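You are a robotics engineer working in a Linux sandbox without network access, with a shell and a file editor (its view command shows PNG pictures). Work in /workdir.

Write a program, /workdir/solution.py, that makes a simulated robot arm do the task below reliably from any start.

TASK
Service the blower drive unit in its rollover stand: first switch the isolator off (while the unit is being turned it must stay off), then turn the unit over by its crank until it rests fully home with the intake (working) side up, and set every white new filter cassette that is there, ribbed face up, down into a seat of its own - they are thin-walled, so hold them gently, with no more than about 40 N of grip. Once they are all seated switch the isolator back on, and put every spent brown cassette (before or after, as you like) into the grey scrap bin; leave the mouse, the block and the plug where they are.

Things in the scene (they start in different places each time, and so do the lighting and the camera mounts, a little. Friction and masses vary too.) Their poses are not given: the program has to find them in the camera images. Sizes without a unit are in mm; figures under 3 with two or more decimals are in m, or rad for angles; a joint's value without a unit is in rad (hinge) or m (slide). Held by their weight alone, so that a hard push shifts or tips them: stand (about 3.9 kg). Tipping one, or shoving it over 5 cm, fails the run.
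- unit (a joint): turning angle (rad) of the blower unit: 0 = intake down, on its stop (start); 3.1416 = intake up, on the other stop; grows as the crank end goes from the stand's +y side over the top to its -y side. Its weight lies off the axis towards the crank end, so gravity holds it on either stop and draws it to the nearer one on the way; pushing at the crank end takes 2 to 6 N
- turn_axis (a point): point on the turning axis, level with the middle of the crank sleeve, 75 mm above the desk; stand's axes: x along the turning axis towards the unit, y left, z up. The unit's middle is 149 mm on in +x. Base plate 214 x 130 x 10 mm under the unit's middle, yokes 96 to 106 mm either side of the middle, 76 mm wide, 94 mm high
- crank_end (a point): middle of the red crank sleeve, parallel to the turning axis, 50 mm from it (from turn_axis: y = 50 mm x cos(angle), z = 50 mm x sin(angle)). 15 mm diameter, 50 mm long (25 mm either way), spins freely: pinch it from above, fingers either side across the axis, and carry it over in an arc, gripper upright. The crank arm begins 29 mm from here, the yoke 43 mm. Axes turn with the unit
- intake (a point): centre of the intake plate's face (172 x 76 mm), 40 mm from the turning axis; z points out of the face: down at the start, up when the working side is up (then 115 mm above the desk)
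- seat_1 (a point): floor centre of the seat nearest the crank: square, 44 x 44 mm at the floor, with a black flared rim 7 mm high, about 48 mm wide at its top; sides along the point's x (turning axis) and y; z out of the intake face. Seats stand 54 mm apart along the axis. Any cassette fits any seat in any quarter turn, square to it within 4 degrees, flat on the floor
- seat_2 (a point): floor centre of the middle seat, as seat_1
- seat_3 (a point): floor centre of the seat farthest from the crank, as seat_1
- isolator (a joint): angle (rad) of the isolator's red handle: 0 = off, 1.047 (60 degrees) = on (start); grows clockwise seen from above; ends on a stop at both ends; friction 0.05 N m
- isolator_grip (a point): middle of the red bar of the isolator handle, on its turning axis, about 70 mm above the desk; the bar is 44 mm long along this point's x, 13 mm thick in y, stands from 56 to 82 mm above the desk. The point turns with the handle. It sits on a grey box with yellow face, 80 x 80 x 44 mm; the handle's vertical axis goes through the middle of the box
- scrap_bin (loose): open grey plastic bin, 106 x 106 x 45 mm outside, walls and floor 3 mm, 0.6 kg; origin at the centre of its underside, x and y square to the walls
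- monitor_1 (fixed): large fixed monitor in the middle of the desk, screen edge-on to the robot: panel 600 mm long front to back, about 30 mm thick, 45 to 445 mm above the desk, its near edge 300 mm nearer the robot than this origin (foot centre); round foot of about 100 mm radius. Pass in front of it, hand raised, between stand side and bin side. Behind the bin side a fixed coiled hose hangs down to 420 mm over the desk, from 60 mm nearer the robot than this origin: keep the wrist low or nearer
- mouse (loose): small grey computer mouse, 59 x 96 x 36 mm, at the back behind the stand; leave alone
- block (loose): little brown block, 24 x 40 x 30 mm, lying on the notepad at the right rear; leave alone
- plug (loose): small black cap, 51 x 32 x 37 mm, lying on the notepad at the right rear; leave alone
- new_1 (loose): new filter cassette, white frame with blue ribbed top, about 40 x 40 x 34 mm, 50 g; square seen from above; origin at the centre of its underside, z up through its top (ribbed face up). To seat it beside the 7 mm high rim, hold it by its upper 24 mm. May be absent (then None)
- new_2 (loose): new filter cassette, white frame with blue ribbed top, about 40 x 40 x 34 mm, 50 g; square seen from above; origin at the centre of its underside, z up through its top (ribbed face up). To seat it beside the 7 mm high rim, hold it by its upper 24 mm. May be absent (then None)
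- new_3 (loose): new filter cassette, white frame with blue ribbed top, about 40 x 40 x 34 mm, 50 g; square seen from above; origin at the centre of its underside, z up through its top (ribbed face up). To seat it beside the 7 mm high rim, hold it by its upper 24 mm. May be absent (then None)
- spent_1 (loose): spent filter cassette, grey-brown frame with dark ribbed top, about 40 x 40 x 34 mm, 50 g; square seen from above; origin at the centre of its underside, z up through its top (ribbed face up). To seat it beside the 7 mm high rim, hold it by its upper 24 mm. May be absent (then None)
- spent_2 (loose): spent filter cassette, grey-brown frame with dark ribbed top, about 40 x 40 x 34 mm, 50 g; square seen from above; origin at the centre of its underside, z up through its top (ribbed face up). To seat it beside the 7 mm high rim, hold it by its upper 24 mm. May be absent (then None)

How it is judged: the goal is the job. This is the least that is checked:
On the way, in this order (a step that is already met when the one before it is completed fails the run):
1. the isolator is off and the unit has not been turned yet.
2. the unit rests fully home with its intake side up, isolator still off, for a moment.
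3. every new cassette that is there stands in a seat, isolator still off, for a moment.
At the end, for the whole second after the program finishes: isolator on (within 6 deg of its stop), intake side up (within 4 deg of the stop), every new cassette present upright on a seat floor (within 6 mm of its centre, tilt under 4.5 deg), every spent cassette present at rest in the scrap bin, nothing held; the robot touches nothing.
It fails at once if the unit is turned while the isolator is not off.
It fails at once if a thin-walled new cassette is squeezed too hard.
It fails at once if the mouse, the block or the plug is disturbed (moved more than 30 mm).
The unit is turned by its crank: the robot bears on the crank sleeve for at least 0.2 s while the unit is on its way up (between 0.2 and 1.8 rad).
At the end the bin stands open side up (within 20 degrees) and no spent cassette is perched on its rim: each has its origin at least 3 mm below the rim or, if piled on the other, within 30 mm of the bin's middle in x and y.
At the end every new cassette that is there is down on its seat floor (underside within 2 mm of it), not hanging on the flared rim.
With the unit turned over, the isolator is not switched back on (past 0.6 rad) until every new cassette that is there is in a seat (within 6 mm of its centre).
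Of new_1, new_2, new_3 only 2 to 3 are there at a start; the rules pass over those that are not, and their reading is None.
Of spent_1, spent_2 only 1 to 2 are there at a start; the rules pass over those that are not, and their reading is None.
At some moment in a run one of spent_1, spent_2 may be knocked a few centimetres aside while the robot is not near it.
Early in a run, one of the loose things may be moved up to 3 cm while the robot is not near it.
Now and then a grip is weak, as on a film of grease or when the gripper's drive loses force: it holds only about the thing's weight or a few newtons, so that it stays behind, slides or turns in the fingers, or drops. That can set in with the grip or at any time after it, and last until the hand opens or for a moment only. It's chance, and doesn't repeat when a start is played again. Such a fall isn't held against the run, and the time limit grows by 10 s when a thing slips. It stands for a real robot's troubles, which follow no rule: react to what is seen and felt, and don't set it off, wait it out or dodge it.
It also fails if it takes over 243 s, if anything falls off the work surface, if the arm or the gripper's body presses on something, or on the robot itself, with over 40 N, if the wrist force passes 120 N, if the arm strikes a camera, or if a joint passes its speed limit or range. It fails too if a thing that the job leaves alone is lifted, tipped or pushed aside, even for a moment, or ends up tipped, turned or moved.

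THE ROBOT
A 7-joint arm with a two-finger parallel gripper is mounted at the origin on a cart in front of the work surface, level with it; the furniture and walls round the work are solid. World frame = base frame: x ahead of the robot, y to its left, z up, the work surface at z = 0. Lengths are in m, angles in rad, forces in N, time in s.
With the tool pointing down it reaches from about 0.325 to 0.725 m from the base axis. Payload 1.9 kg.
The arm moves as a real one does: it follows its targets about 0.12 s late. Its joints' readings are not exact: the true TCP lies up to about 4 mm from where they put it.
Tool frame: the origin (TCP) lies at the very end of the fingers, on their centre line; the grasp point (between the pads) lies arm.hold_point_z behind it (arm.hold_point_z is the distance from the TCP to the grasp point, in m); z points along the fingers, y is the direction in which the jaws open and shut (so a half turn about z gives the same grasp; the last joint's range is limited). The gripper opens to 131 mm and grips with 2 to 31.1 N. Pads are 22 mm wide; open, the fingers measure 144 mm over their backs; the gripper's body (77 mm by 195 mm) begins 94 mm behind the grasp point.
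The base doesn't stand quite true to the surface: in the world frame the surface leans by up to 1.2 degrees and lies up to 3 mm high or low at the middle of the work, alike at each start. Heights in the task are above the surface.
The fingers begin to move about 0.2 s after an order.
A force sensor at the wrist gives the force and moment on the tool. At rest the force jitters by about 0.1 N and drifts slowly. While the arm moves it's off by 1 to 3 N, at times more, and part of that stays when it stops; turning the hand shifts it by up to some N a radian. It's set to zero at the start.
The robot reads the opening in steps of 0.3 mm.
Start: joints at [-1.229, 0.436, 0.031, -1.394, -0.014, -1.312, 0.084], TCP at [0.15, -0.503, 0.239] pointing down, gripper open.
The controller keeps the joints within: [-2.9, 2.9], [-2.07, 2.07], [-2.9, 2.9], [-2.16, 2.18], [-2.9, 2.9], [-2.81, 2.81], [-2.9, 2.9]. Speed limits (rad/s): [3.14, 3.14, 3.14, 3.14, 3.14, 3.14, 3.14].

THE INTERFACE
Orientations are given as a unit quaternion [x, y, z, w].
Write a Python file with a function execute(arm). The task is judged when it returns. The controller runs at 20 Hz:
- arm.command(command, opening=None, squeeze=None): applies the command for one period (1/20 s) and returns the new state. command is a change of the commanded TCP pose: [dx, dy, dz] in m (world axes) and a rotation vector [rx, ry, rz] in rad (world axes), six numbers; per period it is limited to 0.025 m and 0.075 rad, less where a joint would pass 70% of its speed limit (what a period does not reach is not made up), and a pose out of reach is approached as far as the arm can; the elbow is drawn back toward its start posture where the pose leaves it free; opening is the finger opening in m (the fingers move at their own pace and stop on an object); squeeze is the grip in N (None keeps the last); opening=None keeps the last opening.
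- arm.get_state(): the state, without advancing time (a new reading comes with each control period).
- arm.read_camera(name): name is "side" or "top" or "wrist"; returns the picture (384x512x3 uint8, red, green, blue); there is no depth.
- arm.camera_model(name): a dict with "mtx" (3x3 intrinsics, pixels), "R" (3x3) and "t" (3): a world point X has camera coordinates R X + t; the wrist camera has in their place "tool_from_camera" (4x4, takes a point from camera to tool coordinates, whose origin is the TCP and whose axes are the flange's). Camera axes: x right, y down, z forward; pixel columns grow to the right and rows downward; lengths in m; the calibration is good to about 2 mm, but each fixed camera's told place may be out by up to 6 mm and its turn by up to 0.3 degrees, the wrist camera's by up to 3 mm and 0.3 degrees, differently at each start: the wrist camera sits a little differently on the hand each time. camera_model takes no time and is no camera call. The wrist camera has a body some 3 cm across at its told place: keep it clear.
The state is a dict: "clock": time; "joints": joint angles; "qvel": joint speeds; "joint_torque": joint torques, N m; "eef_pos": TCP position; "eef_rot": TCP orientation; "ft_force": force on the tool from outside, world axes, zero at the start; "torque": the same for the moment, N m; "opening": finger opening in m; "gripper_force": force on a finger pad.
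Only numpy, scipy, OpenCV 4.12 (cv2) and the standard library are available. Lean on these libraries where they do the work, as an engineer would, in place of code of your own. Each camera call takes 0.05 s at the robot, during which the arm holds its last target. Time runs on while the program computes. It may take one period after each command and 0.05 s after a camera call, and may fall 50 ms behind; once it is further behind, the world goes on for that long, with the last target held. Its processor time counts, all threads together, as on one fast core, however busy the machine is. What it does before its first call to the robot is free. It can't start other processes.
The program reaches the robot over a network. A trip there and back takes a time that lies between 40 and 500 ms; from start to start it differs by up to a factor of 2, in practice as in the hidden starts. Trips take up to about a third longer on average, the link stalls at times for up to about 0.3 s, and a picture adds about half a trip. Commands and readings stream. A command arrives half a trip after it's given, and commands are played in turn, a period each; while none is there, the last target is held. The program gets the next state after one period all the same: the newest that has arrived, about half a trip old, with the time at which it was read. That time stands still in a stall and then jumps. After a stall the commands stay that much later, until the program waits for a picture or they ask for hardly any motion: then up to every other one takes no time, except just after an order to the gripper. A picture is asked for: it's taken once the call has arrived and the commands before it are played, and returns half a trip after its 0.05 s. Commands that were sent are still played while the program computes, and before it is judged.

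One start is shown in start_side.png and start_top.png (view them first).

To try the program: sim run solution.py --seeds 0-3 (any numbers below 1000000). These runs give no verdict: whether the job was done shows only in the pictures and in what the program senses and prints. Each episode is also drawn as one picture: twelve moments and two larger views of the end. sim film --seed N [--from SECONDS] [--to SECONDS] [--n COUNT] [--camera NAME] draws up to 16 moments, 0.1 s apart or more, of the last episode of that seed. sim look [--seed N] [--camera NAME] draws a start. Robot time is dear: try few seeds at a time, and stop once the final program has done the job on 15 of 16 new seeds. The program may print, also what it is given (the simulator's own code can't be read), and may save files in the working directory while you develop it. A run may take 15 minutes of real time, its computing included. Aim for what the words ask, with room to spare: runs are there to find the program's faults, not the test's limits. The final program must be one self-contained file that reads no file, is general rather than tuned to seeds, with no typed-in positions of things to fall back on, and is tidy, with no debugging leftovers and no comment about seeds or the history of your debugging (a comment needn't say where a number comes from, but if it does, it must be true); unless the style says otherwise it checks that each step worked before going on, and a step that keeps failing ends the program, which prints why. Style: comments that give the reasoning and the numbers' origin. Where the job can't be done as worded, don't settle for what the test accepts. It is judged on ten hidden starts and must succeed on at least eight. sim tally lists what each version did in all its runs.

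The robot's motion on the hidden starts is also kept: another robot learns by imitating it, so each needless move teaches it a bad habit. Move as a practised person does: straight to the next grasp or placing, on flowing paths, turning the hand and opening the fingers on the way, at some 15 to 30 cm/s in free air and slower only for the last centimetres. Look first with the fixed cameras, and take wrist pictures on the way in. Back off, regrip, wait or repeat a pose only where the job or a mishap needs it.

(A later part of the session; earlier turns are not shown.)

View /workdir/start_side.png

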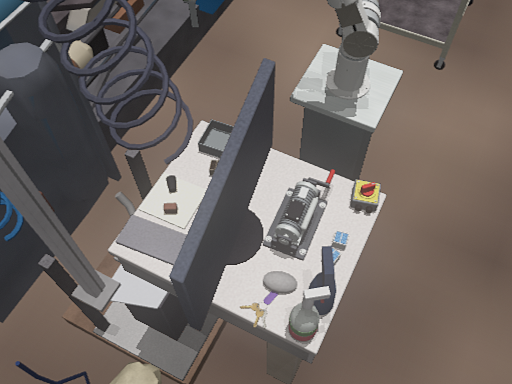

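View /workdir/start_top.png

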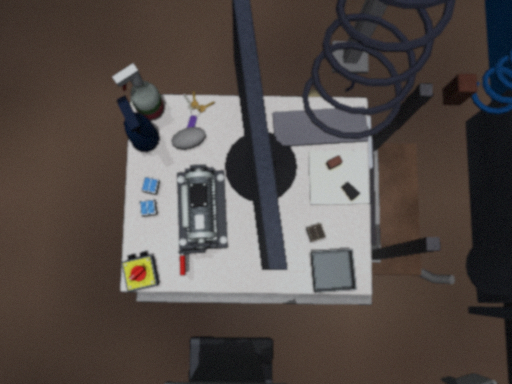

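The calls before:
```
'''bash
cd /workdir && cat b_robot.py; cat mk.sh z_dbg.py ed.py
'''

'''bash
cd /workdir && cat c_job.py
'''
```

```text


# ------------------------------------------------------------------ motion

PERIOD = 0.05
SPEED, ACCEL = 0.28, 0.9  # in free air
CREEP = 0.06              # for the last centimetres
# Turning counts as travel at this radius, so SPEED means 1.3 rad/s (the limit is 1.5).
METRIC = np.array([1, 1, 1, 0.22, 0.22, 0.22])
BUMP_FORCE = 25.0         # well above the sensor's 3 N error, well below the 40 N allowed


def round_corners(waypoints, radius):
    """A dense path along the waypoints, each corner replaced by a parabola."""
    path = [waypoints[0]]
    t = np.linspace(0, 1, 30)[:, None]
    for before, corner, after in zip(waypoints, waypoints[1:], waypoints[2:]):
        start, end = (corner + (other - corner)
                      * min(0.5, radius / (np.linalg.norm((other - corner) * METRIC) + 1e-9))
                      for other in (before, after))
        path.extend((1 - t) ** 2 * start + 2 * t * (1 - t) * corner + t ** 2 * end)
    return np.array(path + [waypoints[-1]])


def timed(path, speed, slow_for):
    """One pose per period along a path, within the speed and acceleration limits."""
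    run = np.r_[0, np.cumsum(np.linalg.norm(np.diff(path * METRIC, axis=0), axis=1))]
    if run[-1] < 1e-4:
        return path[-1:]
    s = np.linspace(0, run[-1], max(int(run[-1] / 0.002), 8))
    points = np.column_stack([np.interp(s, run, column) for column in path.T])
    bend = np.linalg.norm(np.gradient(np.gradient(points * METRIC, s, axis=0), s, axis=0), axis=1)
    cap = np.minimum(speed ** 2, 1.5 * ACCEL / (bend + 1e-9))  # on the speed squared
    cap[s > s[-1] - slow_for] = min(speed, CREEP) ** 2
    cap[[0, -1]] = 0
    gain = 2 * ACCEL * s
    v = np.sqrt(np.maximum(0, np.minimum(np.minimum.accumulate(cap - gain) + gain,
                                         np.minimum.accumulate((cap + gain)[::-1])[::-1] - gain)))
    clock = np.r_[0, np.cumsum(2 * np.diff(s) / (v[1:] + v[:-1]))]
    ticks = np.linspace(0, clock[-1], int(clock[-1] / PERIOD) + 2)
    # Averaging over neighbouring periods takes the steps out of the acceleration.
    along = np.convolve(np.pad(np.interp(ticks, clock, s), 2, "edge"), [0.25, 0.5, 0.25], "valid")
    return np.column_stack([np.interp(along[1:], s, column) for column in points.T])


class Robot:
    """The arm, moved along smooth paths in poses of six numbers."""

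    def __init__(self, arm):
        self.arm = arm
        self.state = arm.get_state()
        self.target = self.pose
        self.mount_error, self.wrist_tint = np.zeros(3), None
        view = self.wrist_view()
        self.mount_error = wrist_mount_error(view, self.pose[:3], hand_axes(self.pose),
                                             self.opening)

    @property
    def pose(self):
        tool = Rotation.from_quat(self.state["eef_rot"]).as_matrix()
        return pose_of(self.state["eef_pos"], tool * [1, -1, -1])

    @property
    def opening(self):
        return self.state["opening"]

    @property
    def force(self):
        return np.array(self.state["ft_force"])

    def step(self, pose, **gripper):
        turn = Rotation.from_matrix(axes(pose) @ axes(self.target).T).as_rotvec()
        self.state = self.arm.command(np.r_[pose[:3] - self.target[:3], turn], **gripper)
        self.target = np.array(pose)

    def hold(self, periods, **gripper):
        for _ in range(periods):
            self.step(self.target, **gripper)

    def move(self, *waypoints, speed=SPEED, radius=0.04, slow_for=0.0, opening=None, until=None):
        """Flow through the waypoints. Returns False if `until()` cut the move short."""
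        poses = timed(round_corners([self.target, *waypoints], radius), speed, slow_for)
        before = self.force
        for k, pose in enumerate(poses):
            self.step(pose, opening=opening)
            if np.linalg.norm(self.force) > max(BUMP_FORCE, np.linalg.norm(before) + 10):
                # The reading is about four periods old: go back past where it was taken.
                for between in timed(np.array([pose, poses[max(k - 8, 0)]]), SPEED, 0.0):
                    self.step(between)
                raise StepFailed(f"the hand bumped into something near {np.round(pose[:3], 3)}")
            if until is not None and until():
                self.brake(poses[k:])
                return False
        return True

    def brake(self, ahead):
        """Come to rest along the poses ahead; from a creep that takes no distance."""
        if len(ahead) > 2 and np.linalg.norm(ahead[1, :3] - ahead[0, :3]) > 1.2 * CREEP * PERIOD:
            for at in (0.75, 1.25, 1.5):
                self.step(np.array([np.interp(at, (0, 1, 2), column) for column in ahead[:3].T]))

    def settle(self):
        """Wait until the readings, which lag the commands, show the arm at its target."""
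        for _ in range(20):
            clock, position = self.state["clock"], self.pose[:3]
            self.hold(1)
            still = self.state["clock"] > clock and np.linalg.norm(self.pose[:3] - position) < 2e-4
            if still and np.linalg.norm((self.pose - self.target) * METRIC) < 0.004:
                return

    def close(self, squeeze, width):
        """Close the jaws. Returns whether they now press on something `width` (a range) wide."""
        for _ in range(24):
            self.hold(1, opening=0.0, squeeze=squeeze)
            if self.state["gripper_force"] > 0.7 * squeeze or self.opening < 0.7 * width[0]:
                break
        return width[0] < self.opening < width[1]

    def open(self, opening):
        """Open the jaws, and wait until they have let go."""
        free = min(self.opening + 0.004, opening - 0.001)
        for _ in range(24):
            self.hold(1, opening=opening)
            if self.opening > free:
                break

    def top_view(self):
        image = self.arm.read_camera("top")
        self.state = self.arm.get_state()
        model = self.arm.camera_model("top")
        rotation = np.array(model["R"]).T
        return View(image, model["mtx"], rotation, -rotation @ model["t"])

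    def wrist_view(self):
        image = self.arm.read_camera("wrist")
        self.state = self.arm.get_state()
        model = self.arm.camera_model("wrist")
        mount, tool = np.array(model["tool_from_camera"]), hand_axes(self.pose)
        return View(image, model["mtx"], tool @ mount[:3, :3],
                    self.pose[:3] + tool @ (mount[:3, 3] + self.mount_error), self.wrist_tint)

    def look(self):
        """A wrist picture at the end of a move in free air."""
        self.hold(2)  # the arm runs 0.12 s behind its target
        view = self.wrist_view()
        self.wrist_tint = view.tint  # the first look is at plain desk, round the isolator
        # Commands are increments, so an offset in the controller's target (there is one of
        # 5 mm at the start) would stay. At rest the reading shows where the target really is.
        if np.linalg.norm((self.pose - self.target) * METRIC) > 0.0015:
            self.hold(2)
            self.target = self.pose
        return view


# ------------------------------------------------------------------ clearance

# `pose` is the centre of the box, `half` its half sizes including the margin wanted round it.
Box = namedtuple("Box", "pose half")


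def box(place, length, width, low, high, margin):
    return Box(pose_at(place, (low + high) / 2, place[3]),
               np.array([length, width, high - low]) / 2 + margin)


@lru_cache
def hand_points(opening):
    """Points over the hand's surface, in tool axes.

    The finger slides begin 105 mm behind the TCP as described. The long housing begins
    120 mm behind it (found by touching the isolator with it) and is 40 mm wide there.
    """
    inner = opening / 2
    half = [(x * (0.011 + 0.03 * z), inner + y * (0.0065 + 0.04 * z), -z)
            for x, y, z in product((-1, 0, 1), (0, 1), np.linspace(0, 0.105, 8))]
    half += product((-0.014, 0.014), inner + np.linspace(0, 0.055, 5), (-0.105,))
    half += product((-0.022, 0, 0.022), np.linspace(0, 0.0975, 8), (-0.120, -0.150, -0.185))
    half += product((0.055, 0.071, 0.086), (0.015,), (-0.162, -0.192))  # camera
    half = np.array(half)
    return np.vstack([half, half * [1, -1, 1]])


def wrist_spheres(hand):
    """Centres and radii of spheres round the wrist and forearm; None if out of reach.

    The lengths come from fitting the arm's joint readings to its TCP readings. The wrist's
    motor sticks out 0.11 m on the left, which is what comes close to the monitor.
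    """
    shoulder, upper, fore = np.array([0, 0, 0.282]), 0.426, 0.353
    wrist = hand[:3] + axes(hand)[:, 2] * 0.339
    span = np.linalg.norm(wrist - shoulder)
    if not 0.385 < span < 0.755:
        return None
    line = (wrist - shoulder) / span
    normal = UP - line * line[2]
    along = (upper ** 2 - fore ** 2 + span ** 2) / (2 * span)
    elbow = shoulder + along * line + np.sqrt(upper ** 2 - along ** 2) * normal / np.linalg.norm(normal)
    left = np.cross(axes(hand)[:, 2], wrist - elbow)
    left /= np.linalg.norm(left)
    centres = [wrist + k * left for k in (0, 0.04, 0.075)]
    centres += [wrist + 0.047 * left + k * (elbow - wrist) for k in np.linspace(0.15, 0.75, 7)]
    return np.array(centres), np.array([0.045] * 3 + [0.035] * 7)


def clearance(hand, opening, obstacles):
    """Least distance from the hand and wrist to the obstacles (negative: too close)."""
    arm = wrist_spheres(hand)
    if arm is None:
        return -1.0
    surface = hand[:3] + hand_points(opening) @ hand_axes(hand).T
    points, radii = np.vstack([surface, arm[0]]), np.r_[np.zeros(len(surface)), arm[1]]
    places, halves = (np.array(column)[:, None] for column in zip(*obstacles))
    x, y, z = np.moveaxis(points - places[..., :3], -1, 0)
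    c, s = np.cos(places[..., 3]), np.sin(places[..., 3])
    outside = np.abs(np.stack([c * x + s * y, c * y - s * x, z], axis=-1)) - halves
    distance = np.linalg.norm(np.maximum(outside, 0), axis=-1) + np.minimum(outside.max(axis=-1), 0)
    return (distance - radii).min()


def roomiest(options, obstacles, lift):
    """The first (hand, opening) that is clear on its way up to `lift`, else the least tight."""
    best, best_room = None, -np.inf
    for hand, opening in options:
        room = np.inf
        for height in np.linspace(height_of(hand), max(lift, height_of(hand)), 4):
            room = min(room, clearance(raised(hand, height), opening, obstacles))
            if room < best_room:
                break
        if room >= 0:
            return hand, opening
        if room > best_room:
            best, best_room = (hand, opening), room
    if best_room < -0.012:
        raise StepFailed("there is no room for the hand")
    return best


GRIP_DEPTH = 0.020  # of the fingertips below a cassette's top: within its upper 24 mm


def cassette_grasps(top, yaws, wanted_yaw, roll_cost):
    """Grasps across a cassette with the hand's yaw in the range `yaws`, the plainest first.

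    Pitch turns about the closing direction, so the pads stay flat on the cassette; roll
    doesn't, and is charged `roll_cost` times as much.
    """
    squared = [yaw for yaw in nearest_turn(top[3]) + QUARTER * np.arange(-2, 2)
               if yaws[0] < yaw < yaws[1]]
    pitches = np.array([0, -5, 5, -10, 10, -15, 15, -21, 21, -28, 28, 35, 42]) * DEG
    options = sorted(product(squared, pitches, np.array([0, -6, 6, -12, 12]) * DEG, (0.062, 0.051)),
                     key=lambda o: 0.2 * abs(o[0] - wanted_yaw) + abs(o[1]) + roll_cost * abs(o[2])
                     - 8 * o[3])
    for *turn, opening in options:
        hand = np.r_[top[:3] - (GRIP_DEPTH - 0.008) * UP, turn]
        hand[:3] += 0.008 * hand_axes(hand)[:, 2]  # the middle of the pinch is 8 mm up the pads
        yield hand, opening


def steer_clear(waypoints, opening, monitor):
    """The waypoints, with more put in wherever the hand would graze the monitor between two."""
    waypoints = list(waypoints)
    k = 0
    while k < len(waypoints) - 1 and len(waypoints) < 16:
        start, end = waypoints[k:k + 2]
        between = [start + share * (end - start) for share in np.linspace(0, 1, 6)]
        room = np.array([clearance(pose, opening, [monitor]) for pose in between])
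        tightest = 1 + room[1:-1].argmin()
        if -1 < room[tightest] < min(room[0], room[-1], 0) - 0.003:
            pose = between[tightest]
            away = np.sign(left_of(monitor.pose, pose)) * axes(monitor.pose)[:, 1]
            waypoints.insert(k + 1, pose + np.r_[away * (0.015 - room[tightest]), 0, 0, 0])
        else:
            k += 1
    return waypoints
cat a_vision.py b_robot.py c_job.py > solution.py; (cat solution.py z_dbg.py; echo INJECT=False) > dbg.py; (cat solution.py z_dbg.py; echo INJECT=True) > inj.py


_execute = execute
def execute(arm):
    import pickle, time, traceback
    rng = np.random.default_rng()
    class W:
        hold_point_z = arm.hold_point_z
        log, pics = [], []
        last = 1; t0 = None; n = 0; on = False
        def command(s, c, **k):
            st = arm.get_state()
            if k.get('opening') is not None: s.last = k['opening']
            if s.last > 0: s.t0 = None
            if INJECT and s.t0 is None and s.last == 0 and st['gripper_force'] > 10:
                s.t0 = st['clock']; s.o = st['opening']; s.at = s.t0 + rng.uniform(0.25, 2.0) if s.n < 3 and rng.random() < (0.6 if s.o > .03 else 0.25) else 1e9
            if s.t0 is not None and s.at < st['clock'] < s.at + 0.3:
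                if not s.on: print('INJECT', round(st['clock'], 1), np.round(st['eef_pos'], 3)); s.n += 1
                s.on = True; k = dict(k, opening=s.o + 0.002)
            elif s.on:
                s.on = False
                if k.get('opening') is None: k = dict(k, opening=0.0)
            st = arm.command(c, **k); s.log.append((np.array(c), k, st)); return st
        def get_state(s): return arm.get_state()
        def camera_model(s, n): return arm.camera_model(n)
        def read_camera(s, n):
            im = arm.read_camera(n); s.pics.append((n, arm.camera_model(n), im, arm.get_state())); return im
    w = W()
    try: _execute(w)
    except Exception: print(traceback.format_exc())
    f = 'r/%d.pkl' % (int(w.pics[1][2].astype(np.int64)[::7, ::7].sum() // 1) % 1000000)
    pickle.dump((w.log, w.pics), open(f, 'wb')); print('saved', f)
class Ed:
    def __init__(s,f): s.f=f; s.s=open(f).read()
    def sub(s,a,b,new):
        i=s.s.index(a); j=s.s.index(b,i+1) if b else len(s.s); s.s=s.s[:i]+new+s.s[j:]; s.w()
    def rep(s,a,b):
        assert a in s.s,a
        s.s=s.s.replace(a,b); s.w()
    def w(s): open(s.f,'w').write(s.s)
```

```text


# ------------------------------------------------------------------ the job

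TRIES = 4
CASSETTE_GRIP = 20.0            # half of what a new cassette stands, 40 times its weight
CASSETTE_SPAN = (0.030, 0.050)  # openings that mean a cassette is held; 34 mm if on its side
HOVER = 0.042                   # of the fingertips over a cassette, for the picture before a pick
BAR_OPENING = 0.040             # for the isolator's bar and the crank sleeve
BAR_SPAN = (0.010, 0.021)
# Yaws of the hand at a cassette, on each side of the monitor: the camera never faces it.
STAND_SIDE_YAWS, BIN_SIDE_YAWS = (-55 * DEG, 135 * DEG), (-140 * DEG, 50 * DEG)


def seen(thing, what):
    if thing is None:
        raise StepFailed(f"cannot see {what}")
    return thing


class Job:
    """What is known about the scene, and the steps of the job."""

    def __init__(self, arm):
        self.robot = Robot(arm)
        view = self.robot.top_view()
        self.monitor = seen(find_monitor(view), "the monitor")
        self.isolator = seen(find_isolator(view), "the isolator")
        self.sleeve = seen(find_sleeve(view), "the crank")
        self.bottle = find_bottle(view, self.monitor)
        self.new = find_new(view)
        self.new_count = len(self.new)
        self.intake = raised(shifted(self.sleeve, CRANK_TO_MIDDLE, -CRANK_R), INTAKE_H)
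        self.seated = set()  # seat numbers: -1 nearest the crank, 0, 1 farthest
        self.spent, self.binned, self.keepsakes, self.bin = [], [], [], None
        self.top_error = np.zeros(6)

    def say(self, text):
        print(f"{self.robot.state['clock']:5.1f} s  {text}")

    def seat(self, number):
        return shifted(self.intake, number * SEAT_PITCH)

    def obstacles(self, other_than=None):
        """Everything the hand must keep clear of, but for the cassette at `other_than`."""
        hose = pose_at((self.monitor[0] + 0.09, self.monitor[1] - 0.25), 0.0)
        things = [
            # The monitor is known from the top camera only, hence its wide margin.
            box(self.monitor, MONITOR_L, MONITOR_W, MONITOR_LOW, MONITOR_TOP, 0.018),
            box(hose, 0.3, 0.4, 0.42, 1.0, 0.01),
            box(self.isolator, 0.080, 0.080, 0, ISOLATOR_H, 0.003),
            box(shifted(self.isolator, 0.046), 0.016, 0.050, 0, 0.035, 0.002),  # cable glands
            box(self.isolator, 0.050, 0.030, 0, HANDLE_TOP, 0.004),
            box(self.intake, 0.214, 0.130, 0, 0.012, 0.002),
            box(self.intake, 0.214, 0.076, 0, 0.094, 0.003),
            box(self.intake, 0.172, 0.076, 0, INTAKE_H, 0.003),
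            box(self.intake, 0.160, RIM_OUTER_W, 0, INTAKE_H + RIM_H, 0.003)]
        things += [box(self.seat(n), CASSETTE_W, CASSETTE_W, 0, INTAKE_H + CASSETTE_H, 0.005)
                   for n in self.seated]
        things += [box(top, CASSETTE_W, CASSETTE_W, 0, height_of(top), 0.003)
                   for top in self.new + self.spent + self.binned
                   if other_than is None or apart(top, other_than) > 0.025]
        things += [box(blob.pose, blob.length, blob.width, 0, 0.040, 0.012)
                   for blob in self.keepsakes]
        if self.bottle is not None:
            # Triangulated in wrist pictures: 0.26 m tall, its head 25 mm out over the foot
            # as the top camera places that.
            things.append(box(shifted(self.bottle, 0.045), 0.140, 0.110, 0, 0.26, 0.010))
        if self.bin is not None:
            things += [box(shifted(self.bin + [0, 0, 0, k * QUARTER, 0, 0], (BIN_W - BIN_WALL) / 2),
                           BIN_WALL, BIN_W, 0, BIN_H, 0.004) for k in range(4)]
        return things

    def past_monitor(self, goal):
        """Waypoints round the monitor's near edge, from the hand's side to that of `goal`.

        The hand reaches up to 0.10 m from the TCP, whichever way it is turned. So near the
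        base, the elbow stays within its range only with the hand raised to 0.25 m.
        """
        start, edge = self.robot.target, shifted(self.monitor, -MONITOR_L / 2)
        way = np.sign(goal[1] - start[1])
        return [pose_at((edge[0] - 0.125, edge[1] + way * side), 0.25,
                        *(start[3:] + share * (goal[3:] - start[3:])))
                for side, share in ((-0.10, 0.35), (0.10, 0.65))]

    def route(self, *waypoints):
        """The waypoints of a move on one side of the monitor, bent round it where need be."""
        return steer_clear([self.robot.target, *waypoints], 0.062, self.obstacles()[0])[1:]

    def rise(self, height):
        """The waypoint straight above the hand, at least `height` above the desk."""
        hand = self.robot.target
        return raised(hand, max(height, height_of(hand)))

    def attempt(self, what, step, recover=None):
        """Run `step` until it gets through. After a mishap, let go and `recover`."""
        for tries_left in reversed(range(TRIES)):
            try:
                return step()
            except StepFailed as trouble:
                self.say(f"{what}: {trouble}")
                if self.robot.opening < 0.05:
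                    self.robot.open(max(self.robot.opening + 0.012, BAR_OPENING))
                if not tries_left:
                    raise StepFailed(f"{what} failed {TRIES} times, last because {trouble}")
            if recover is not None:
                recover()

    # -------------------------------------------------------------- isolator

    def over_handle(self, angle, height):
        return pose_at(self.isolator, height, self.isolator[3] - angle)

    def turn_handle(self, start, goal, way_in=()):
        """Pinch the bar at angle `start` and turn it onto its stop at `goal`."""
        robot = self.robot
        robot.move(*way_in, self.over_handle(start, 0.062), slow_for=0.015, opening=BAR_OPENING)
        if not robot.close(15.0, BAR_SPAN):
            raise StepFailed("the fingers missed the bar")
        before = robot.state["torque"][2]
        # Three degrees past the stop the pads give a little, and the stop is felt as about
        # 0.3 N m against the handle's friction of 0.05.
        way = 1 if goal else -1
        robot.move(self.over_handle(goal + way * 3 * DEG, 0.062), slow_for=0.02)
        robot.settle()
        felt = way * (robot.state["torque"][2] - before)
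        robot.open(BAR_OPENING)
        view = robot.wrist_view()
        face = find_isolator(view)
        angle = handle_angle(view, self.isolator if face is None else face)
        self.say(f"handle: stop felt {felt:.2f} N m, seen at "
                 + ("no angle" if angle is None else f"{angle / DEG:.0f} deg"))
        # The line reads to about 4 degrees; if the stop was felt too, less certainty will do.
        tolerance = (10 if felt > 0.12 else 3) * DEG
        if not (felt > 0.12 if angle is None else way * (goal - angle) < tolerance):
            raise StepFailed("the handle is not on its stop")

    def switch_off(self):
        hover = self.over_handle(HANDLE_TRAVEL, 0.12)
        self.robot.move(*self.past_monitor(hover), hover, radius=0.12, opening=BAR_OPENING)
        rough = self.isolator
        self.attempt("switching off", lambda: self.switch_by_sight(0.0))
        # The isolator has now been seen by both cameras, which tells the top one's error.
        self.top_error[:2] = (rough - self.isolator)[:2]
        for pose in (self.monitor, self.sleeve, self.intake, self.bottle, *self.new):
            if pose is not None:
                pose -= self.top_error

    def switch_by_sight(self, goal):
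        self.robot.move(self.rise(0.12), opening=BAR_OPENING)
        view = self.robot.look()
        self.isolator = seen(find_isolator(view), "the isolator")
        angle = seen(handle_angle(view, self.isolator), "the line on the isolator's handle")
        # On a stop the box tells the angle better than the line does.
        stop = min((0.0, HANDLE_TRAVEL), key=lambda end: abs(end - angle))
        self.turn_handle(stop if abs(stop - angle) < 10 * DEG else angle, goal)

    def switch_on(self):
        try:
            # The box is fixed and the handle is where it was left, so no picture is needed.
            self.turn_handle(0.0, HANDLE_TRAVEL, [self.rise(0.17), self.over_handle(0.0, 0.17)])
        except StepFailed as trouble:
            self.say(f"switching on: {trouble}")
            self.robot.open(BAR_OPENING)
            self.attempt("switching on", lambda: self.switch_by_sight(HANDLE_TRAVEL))

    # -------------------------------------------------------------- crank

    def on_crank(self, angle, roll=0.0):
        """Hand pose that has the sleeve 15 mm up between the pads at a crank angle."""
        hand = shifted(self.sleeve, 0.0, CRANK_R * (np.cos(angle) - 1))
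        hand[2] += CRANK_R * np.sin(angle)
        hand[5] = roll
        hand[:3] += 0.015 * hand_axes(hand)[:, 2]
        return hand

    def turn_unit(self):
        robot = self.robot
        robot.move(self.rise(0.11), pose_at(self.sleeve, 0.11, self.sleeve[3]), opening=BAR_OPENING)
        view = robot.look()
        sleeve = find_sleeve(view, self.sleeve)
        if sleeve is not None:
            self.sleeve = sleeve
            self.crank_over()
        self.inspect_intake()

    def crank_over(self):
        robot = self.robot
        # At the far stop the hand's housing comes near the monitor. The sleeve spins freely,
        # so the hand can lean away by as little as it takes.
        leaning = [(self.on_crank(np.pi, -lean * DEG), BAR_OPENING) for lean in range(0, 21, 2)]
        roll = roomiest(leaning, self.obstacles()[:1], 0.14)[0][5]
        robot.move(self.on_crank(0.0), slow_for=0.015)
        if not robot.close(20.0, BAR_SPAN):
            raise StepFailed("the fingers missed the crank")
        arc = [self.on_crank(share * np.pi, share * roll) for share in np.linspace(0, 1, 25)[1:]]
        if not robot.move(*arc, speed=0.09, slow_for=0.012,
                          until=lambda: robot.opening < BAR_SPAN[0]):
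            # Gravity takes the unit to one stop or the other; the next picture shows which.
            raise StepFailed("the crank slipped out of the fingers")
        robot.open(BAR_OPENING)

    def inspect_intake(self):
        """From above the seats, check that the unit is home and measure where they are."""
        guess = raised(shifted(self.sleeve, CRANK_TO_MIDDLE, -CRANK_R), INTAKE_H)
        # With the TCP 45 mm short of the middle seat, the camera sees all three between the fingers.
        self.robot.move(self.rise(0.15), raised(shifted(guess, -0.045), 0.17), opening=0.075)
        view = self.robot.look()
        self.intake = seen(find_intake(view, guess), "the intake side lying face up")
        self.say(f"intake {np.round((self.intake - guess)[:4] * [1e3, 1e3, 1e3, 1 / DEG], 1)} from guess")
        return view

    # -------------------------------------------------------------- cassettes

    def holding(self):
        return CASSETTE_SPAN[0] < self.robot.opening < CASSETTE_SPAN[1]

    def plan_grasp(self, top, wanted_yaw, safe):
        # A new cassette must come up square to go into its seat; a spent one need not.
        yaws, roll_cost = (STAND_SIDE_YAWS, 5) if left_of(self.monitor, top) > 0 else (BIN_SIDE_YAWS, 2)
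        return roomiest(cassette_grasps(top, yaws, wanted_yaw, roll_cost), self.obstacles(top), safe)

    def pick(self, loose, top, measure, wanted_yaw, safe):
        """Go to the cassette thought to be at `top`, measure it on the way in and grip it.

        `loose` is the list that `top` is taken out of. `safe` is the height from which the
        fingertips clear everything on the way. Returns the place of the cassette's top in
        the hand's axes.
        """
        robot = self.robot
        loose[:] = [pose for pose in loose if pose is not top]

        hand, opening = self.plan_grasp(top, wanted_yaw, safe)
        hover = raised(hand, height_of(top) + HOVER)
        over = [self.rise(safe), raised(hand, max(safe, height_of(hover)))]
        if apart(hand, robot.target) < 0.03:
            over = []
        robot.move(*self.route(*over, hover), radius=0.06, opening=opening)
        top = seen(measure(robot.look(), top), "the cassette where it was")
        hand, opening = self.plan_grasp(top, hand[3], safe)
        self.say(f"grasp {np.round(hand * [1e3, 1e3, 1e3, 1 / DEG, 1 / DEG, 1 / DEG], 1)} {opening}")
        # Be in line before the fingertips pass its top, even if it has been moved.
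        above = raised(hand, height_of(hand) + GRIP_DEPTH + 0.010)
        robot.move(*self.route(above), hand, radius=0.01, slow_for=GRIP_DEPTH + 0.004, opening=opening)
        if not robot.close(CASSETTE_GRIP, CASSETTE_SPAN):
            raise StepFailed("the fingers did not close on the cassette")
        ahead, _, up = (top - hand)[:3] @ axes(hand)
        return np.array([ahead, 0.0, up])  # the jaws centre it between them

    def carry(self, *waypoints):
        if not self.robot.move(*waypoints, until=lambda: not self.holding()):
            raise StepFailed("the cassette slipped out of the fingers")

    def set_down(self, hand, rim, way_in=()):
        """Lower the held cassette to `hand`, slowly past a `rim`, until it is felt to stand.

        Returns how far above `hand` that was. The arm gives about 1 mm for 5 N, so the last
        millimetres are slow enough for the late force reading to stop it below 10 N.
        """
        robot = self.robot
        free = [robot.force[2]]

        def pressed(by):
            """The sensor's zero wanders as the arm moves, so it is taken on the way down."""
            if robot.pose[2] > hand[2] + rim + 0.010:
                free.append(robot.force[2])
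            return robot.force[2] - np.median(free[-9:]) > by or not self.holding()

        in_line, just_short = (hand + np.r_[gap * UP, 0, 0, 0] for gap in (rim + 0.008, 0.0005))
        # While the arm moves the sensor is out by up to 3 N.
        if robot.move(*way_in, in_line, just_short, slow_for=rim + 0.008, until=lambda: pressed(7)):
            for _ in range(14):
                if pressed(2.5):
                    break
                robot.step(robot.target - np.r_[0.0003 * UP, 0, 0, 0])
        if not self.holding():
            raise StepFailed("the cassette slipped out of the fingers")
        free = np.median(free[-9:])
        self.say(f"down: {robot.force[2] - free:.1f} N at {1e3 * (robot.pose[2] - hand[2]):.1f} mm, side {np.round(robot.force[:2], 1)}")
        return robot.pose[2] - hand[2]

    # -------------------------------------------------------------- new cassettes

    def seat_top(self, number):
        return raised(self.seat(number), INTAKE_H + CASSETTE_H)

    def is_seated(self, top, number):
        """A cassette with one edge on the rim leans 9 degrees and stands 3.5 mm high."""
        off = top - self.seat_top(number)
        return apart(off, (0, 0)) < 0.0055 and off[2] < 0.0025 and np.hypot(*off[4:]) < 4.5 * DEG

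    def measure_new(self, view, top):
        on_desk = height_of(top) < CASSETTE_H + 0.003
        rough = nearest(find_new(view, height_of(top)), top, 0.042)
        return None if rough is None else fit_ribs(view, rough, ON_THE_DESK if on_desk else ANY_WAY)

    def held_cassette(self, in_hand):
        """Pose of the top of the new cassette in the fingers, from a wrist picture.

        Seeing cassette and seat with the same camera cancels what is left of its error.
        """
        view, hand = self.robot.look(), self.robot.pose
        expected = np.r_[hand[:3] + axes(hand) @ in_hand, hand[3], 0, 0]
        rough = nearest(find_new(view, height_of(expected)), expected, 0.03)
        guess = expected if rough is None else np.r_[rough[:3], expected[3:]]
        held = seen(fit_ribs(view, guess, ANY_WAY, (7, 4, 2)), "the cassette in the fingers")
        self.say(f"held {np.round((held - expected) * [1e3, 1e3, 1e3, 1 / DEG, 1 / DEG, 1 / DEG], 1)} open {self.robot.opening:.4f}")
        if abs(held[2] - expected[2]) > 0.003 or np.hypot(*held[4:]) > 4 * DEG:
            self.say("the cassette has shifted in the fingers")
            return held
        # Height and tilt are known better from the pick than from one small square.
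        return fit_ribs(view, np.r_[held[:2], expected[2:]], (0.004, 0.004, 0, 0, 0, 0), (3, 2))

    def seat_next(self):
        """Seat one new cassette.

        The farthest goes first, so that the hand's housing need not come down beside one
        that is already seated; but one that has fallen on the intake goes before all.
        """
        robot = self.robot
        top = max(self.new, key=lambda pose: pose[0] + 10 * height_of(pose))
        free = sorted({-1, 0, 1} - self.seated)
        if height_of(top) < INTAKE_H:
            free = free[len(self.new) - 1:]  # leave nearer seats for the others
        number = min(free, key=lambda n: apart(self.seat(n), top))
        seat = self.seat_top(number)
        in_hand = self.pick(self.new, top, self.measure_new, seat[3],
                            max(height_of(top), height_of(seat)) + 0.015)

        # The jaws close across the row of seats, where no neighbour is in their way.
        place = np.r_[seat[:4], robot.target[4:]]
        place[:3] -= axes(place) @ in_hand
        lift = height_of(place) + (CASSETTE_H if self.seated else RIM_H) + 0.014
        self.carry(self.rise(lift), raised(place, lift))

        held = seen(self.held_cassette(in_hand), "the cassette in the fingers")
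        turn, hand = axes(seat) @ axes(held).T, robot.pose
        place = pose_of(seat[:3] + turn @ (hand - held)[:3], turn @ axes(hand))
        if np.abs(place[4:]).max() > 35 * DEG:
            place = np.r_[seat[:3] + (hand - held)[:3], hand[3:]]  # it will topple flat, or nearly
        self.set_down(place, RIM_H)
        robot.open(0.062)
        standing = fit_ribs(robot.wrist_view(), seat, (0.004, 0.004, 0.004, 4 * DEG, 6 * DEG, 6 * DEG))
        if standing is not None: self.say(f"seat {number}: {np.round((standing - seat) * [1e3, 1e3, 1e3, 1 / DEG, 1 / DEG, 1 / DEG], 1)}")
        if standing is None or not self.is_seated(standing, number):
            raise StepFailed("the cassette is not down in its seat")
        self.seated.add(number)

    def lost_new(self, view):
        """Pose of a blue top in the picture that is none of the cassettes accounted for."""
        known = self.new + [self.seat_top(n) for n in self.seated]
        for height in (CASSETTE_H, INTAKE_H + CASSETTE_H + RIM_H / 2):
            for rough in find_new(view, height):
                top = fit_ribs(view, rough, ANY_WAY, (5, 3, 2))
                if top is None:
                    continue
                if height_of(top) < CASSETTE_H + 0.008 and np.hypot(*top[4:]) < 8 * DEG:
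                    top = fit_ribs(view, raised(rough, CASSETTE_H), ON_THE_DESK)
                if top is not None and nearest(known, top, 0.028) is None:
                    return top
        return None

    def find_new_again(self):
        """After a mishap, find the cassette: from where the hand is, then from higher up."""
        if len(self.new) + len(self.seated) == self.new_count:
            return
        robot = self.robot
        here = self.rise(min(height_of(robot.target) + 0.04, 0.17))
        lookouts = [raised(shifted(self.intake, ahead, left), 0.20)
                    for ahead, left in ((-0.02, 0.10), (-0.045, 0.0), (0.04, 0.13), (-0.12, 0.10))]
        for way in [[here]] + [[self.rise(0.18), lookouts[0]]] + [[pose] for pose in lookouts[1:]]:
            robot.move(*way, opening=0.09)
            top = self.lost_new(robot.look())
            if top is not None:
                break
        else:
            raise StepFailed("a new cassette is lost, or no longer lies ribbed face up")
        self.say(f"found {np.round(top * [1e3, 1e3, 1e3, 1 / DEG, 1 / DEG, 1 / DEG], 1)}")
        for number in {-1, 0, 1} - self.seated:
            if self.is_seated(top, number) and height_of(top) > INTAKE_H:
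                self.seated.add(number)
                return
        self.new.append(top)

    def seat_all(self):
        while len(self.seated) < self.new_count:
            goal = len(self.seated) + 1
            self.attempt("seating", lambda: len(self.seated) >= goal or self.seat_next(),
                         self.find_new_again)

    # -------------------------------------------------------------- spent cassettes

    def in_bin(self, p):
        return np.abs((p - self.bin)[:3] @ axes(self.bin))[:2].max() < BIN_W / 2 - 0.012

    def update_spent(self, view):
        """Match the spent cassettes in a wrist picture to the known ones, which may be knocked."""
        for rough in find_spent(view, self.monitor):
            top = None if self.in_bin(rough) else fit_spent(view, rough)
            if top is not None:
                yield top

    def go_to_bin_side(self):
        """Find bin and cassettes from the top, and cross over to look into the bin."""
        robot = self.robot
        view = robot.top_view()
        view.centre = view.centre - self.top_error[:3]
        self.spent = find_spent(view, self.monitor)
        self.keepsakes = find_keepsakes(view, self.monitor, self.spent)
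        self.bin = seen(find_bin(view, shifted(self.monitor, -0.2, -0.24), 0.15, 0.003,
                                 np.arange(-40, 50, 5) * DEG), "the bin")
        first = seen(nearest(self.spent, robot.target, np.inf), "any spent cassette")
        hand = self.plan_grasp(first, robot.target[3], 0.1)[0]
        # Already turned for the first grasp, with the camera just beyond the bin's middle.
        lookout = pose_at(self.bin, 0.15, hand[3], np.clip(hand[4], 0, 10 * DEG))
        lookout[:2] -= (hand_axes(lookout) @ [0.04, 0.0, -0.177])[:2]
        robot.move(self.rise(0.11), *self.past_monitor(lookout), lookout, radius=0.12, opening=0.08)
        view = robot.look()
        old = self.bin
        self.bin = find_bin(view, self.bin, 0.026, 0.001, self.bin[3] + np.arange(-6, 7, 2) * DEG)
        self.say(f"bin moved {np.round((self.bin - old)[:4] * [1e3, 1e3, 1e3, 1 / DEG], 1)}")
        self.match_spent(list(self.update_spent(view)))

    def match_spent(self, sighted, also=()):
        """Bring the known spent cassettes up to date, nearest pairs first: one may have been
        knocked. Returns the sightings of those in `also`, which are not in the list."""
        known = [*also, *self.spent]
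        updated = [None] * len(also) + self.spent
        if sighted and known:
            distance = cdist(np.array(known)[:, :2], np.array(sighted)[:, :2])
            for i, j in zip(*linear_sum_assignment(np.sqrt(distance))):
                if distance[i, j] < 0.09:
                    updated[i] = sighted[j]
        self.spent[:] = updated[len(also):]
        return updated[:len(also)]

    def bin_places(self, in_hand):
        """Hand poses that stand the held cassette on the bin's floor, least turning first.

        Two go side by side, 23 mm either side of the middle, along the hand's x axis so
        that the fingers stay off the first one.
        """
        hand, places = self.robot.target, []
        sides = (-1, 1) if self.spent or self.binned else (0,)
        # A leaning hand may not get down between the walls, or so near the base. Then it
        # lets go higher, or straightens up with the cassette askew in the fingers.
        for quarter, side, drop, lean in product((0, -1, 1), sides, (0.0, 0.01, 0.02), (1, 0.5, 0)):
            yaw = nearest_turn(self.bin[3], hand[3]) + quarter * QUARTER
            askew = (1 - lean) * np.abs(hand[4:]).sum() * CASSETTE_W / 2  # its corner dips so far
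            top = shifted(pose_at(self.bin, BIN_WALL + CASSETTE_H + drop + askew, yaw), side * 0.023)
            place = np.r_[top[:4], lean * hand[4:]]
            place[:3] -= axes(place) @ in_hand
            if BIN_SIDE_YAWS[0] < yaw < BIN_SIDE_YAWS[1] and nearest(self.binned, top, 0.040) is None:
                places.append((0.02 * abs(yaw - hand[3]) + drop + 10 * askew, place))
        return [(place, 0.050) for _, place in sorted(places, key=lambda entry: entry[0])]

    def bin_next(self):
        robot = self.robot
        top = nearest(self.spent, robot.target, np.inf)
        lift = BIN_H + CASSETTE_H - GRIP_DEPTH + 0.018
        in_hand = self.pick(self.spent, top,
                            lambda view, at: self.match_spent(list(self.update_spent(view)), [at])[0],
                            nearest_turn(self.bin[3], robot.target[3]), lift)
        place = roomiest(self.bin_places(in_hand), self.obstacles(), lift)[0]
        short = self.set_down(place, 0.0, self.route(self.rise(lift), raised(place, lift)))
        robot.open(0.050)
        if short > 0.008:
            raise StepFailed("the cassette did not go down into the bin")
        self.binned.append(pose_at(place[:3] + axes(place) @ in_hand, BIN_WALL + CASSETTE_H, place[3]))

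    def find_spent_again(self):
        """After a mishap, find the cassette: from where the hand is, then from higher up."""
        if len(self.spent) + len(self.binned) == self.spent_count:
            return
        robot = self.robot
        lookouts = [pose_at(self.bin[:2] + [ahead, left], 0.14, -QUARTER)
                    for ahead, left in ((0.08, 0.0), (0.0, 0.02), (0.12, -0.05))]
        for way in [self.rise(0.11)] + lookouts:
            robot.move(*self.route(way), opening=0.10)
            view = robot.look()
            for rough in find_spent(view, self.monitor):
                if nearest(self.spent + self.binned, rough, 0.025) is None:
                    top = rough if self.in_bin(rough) else fit_spent(view, rough)
                    if top is None:
                        continue
                    self.say(f"found {np.round(top * [1e3, 1e3, 1e3, 1 / DEG, 1 / DEG, 1 / DEG], 1)}")
                    (self.binned if self.in_bin(top) else self.spent).append(top)
                    return
        raise StepFailed("a spent cassette is lost")

    def bin_all(self):
        self.go_to_bin_side()
        self.spent_count = len(self.spent)
        while len(self.binned) < self.spent_count:
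            goal = len(self.binned) + 1
            self.attempt("binning", lambda: len(self.binned) >= goal or self.bin_next(),
                         self.find_spent_again)

    def run(self):
        self.switch_off()
        self.attempt("turning the unit", self.turn_unit)
        self.seat_all()
        self.switch_on()
        self.bin_all()
        self.robot.move(self.rise(0.10))
        self.say("done")


def execute(arm):
    try:
        Job(arm).run()
    except StepFailed as trouble:
        print(f"Stopped: {trouble}")
```

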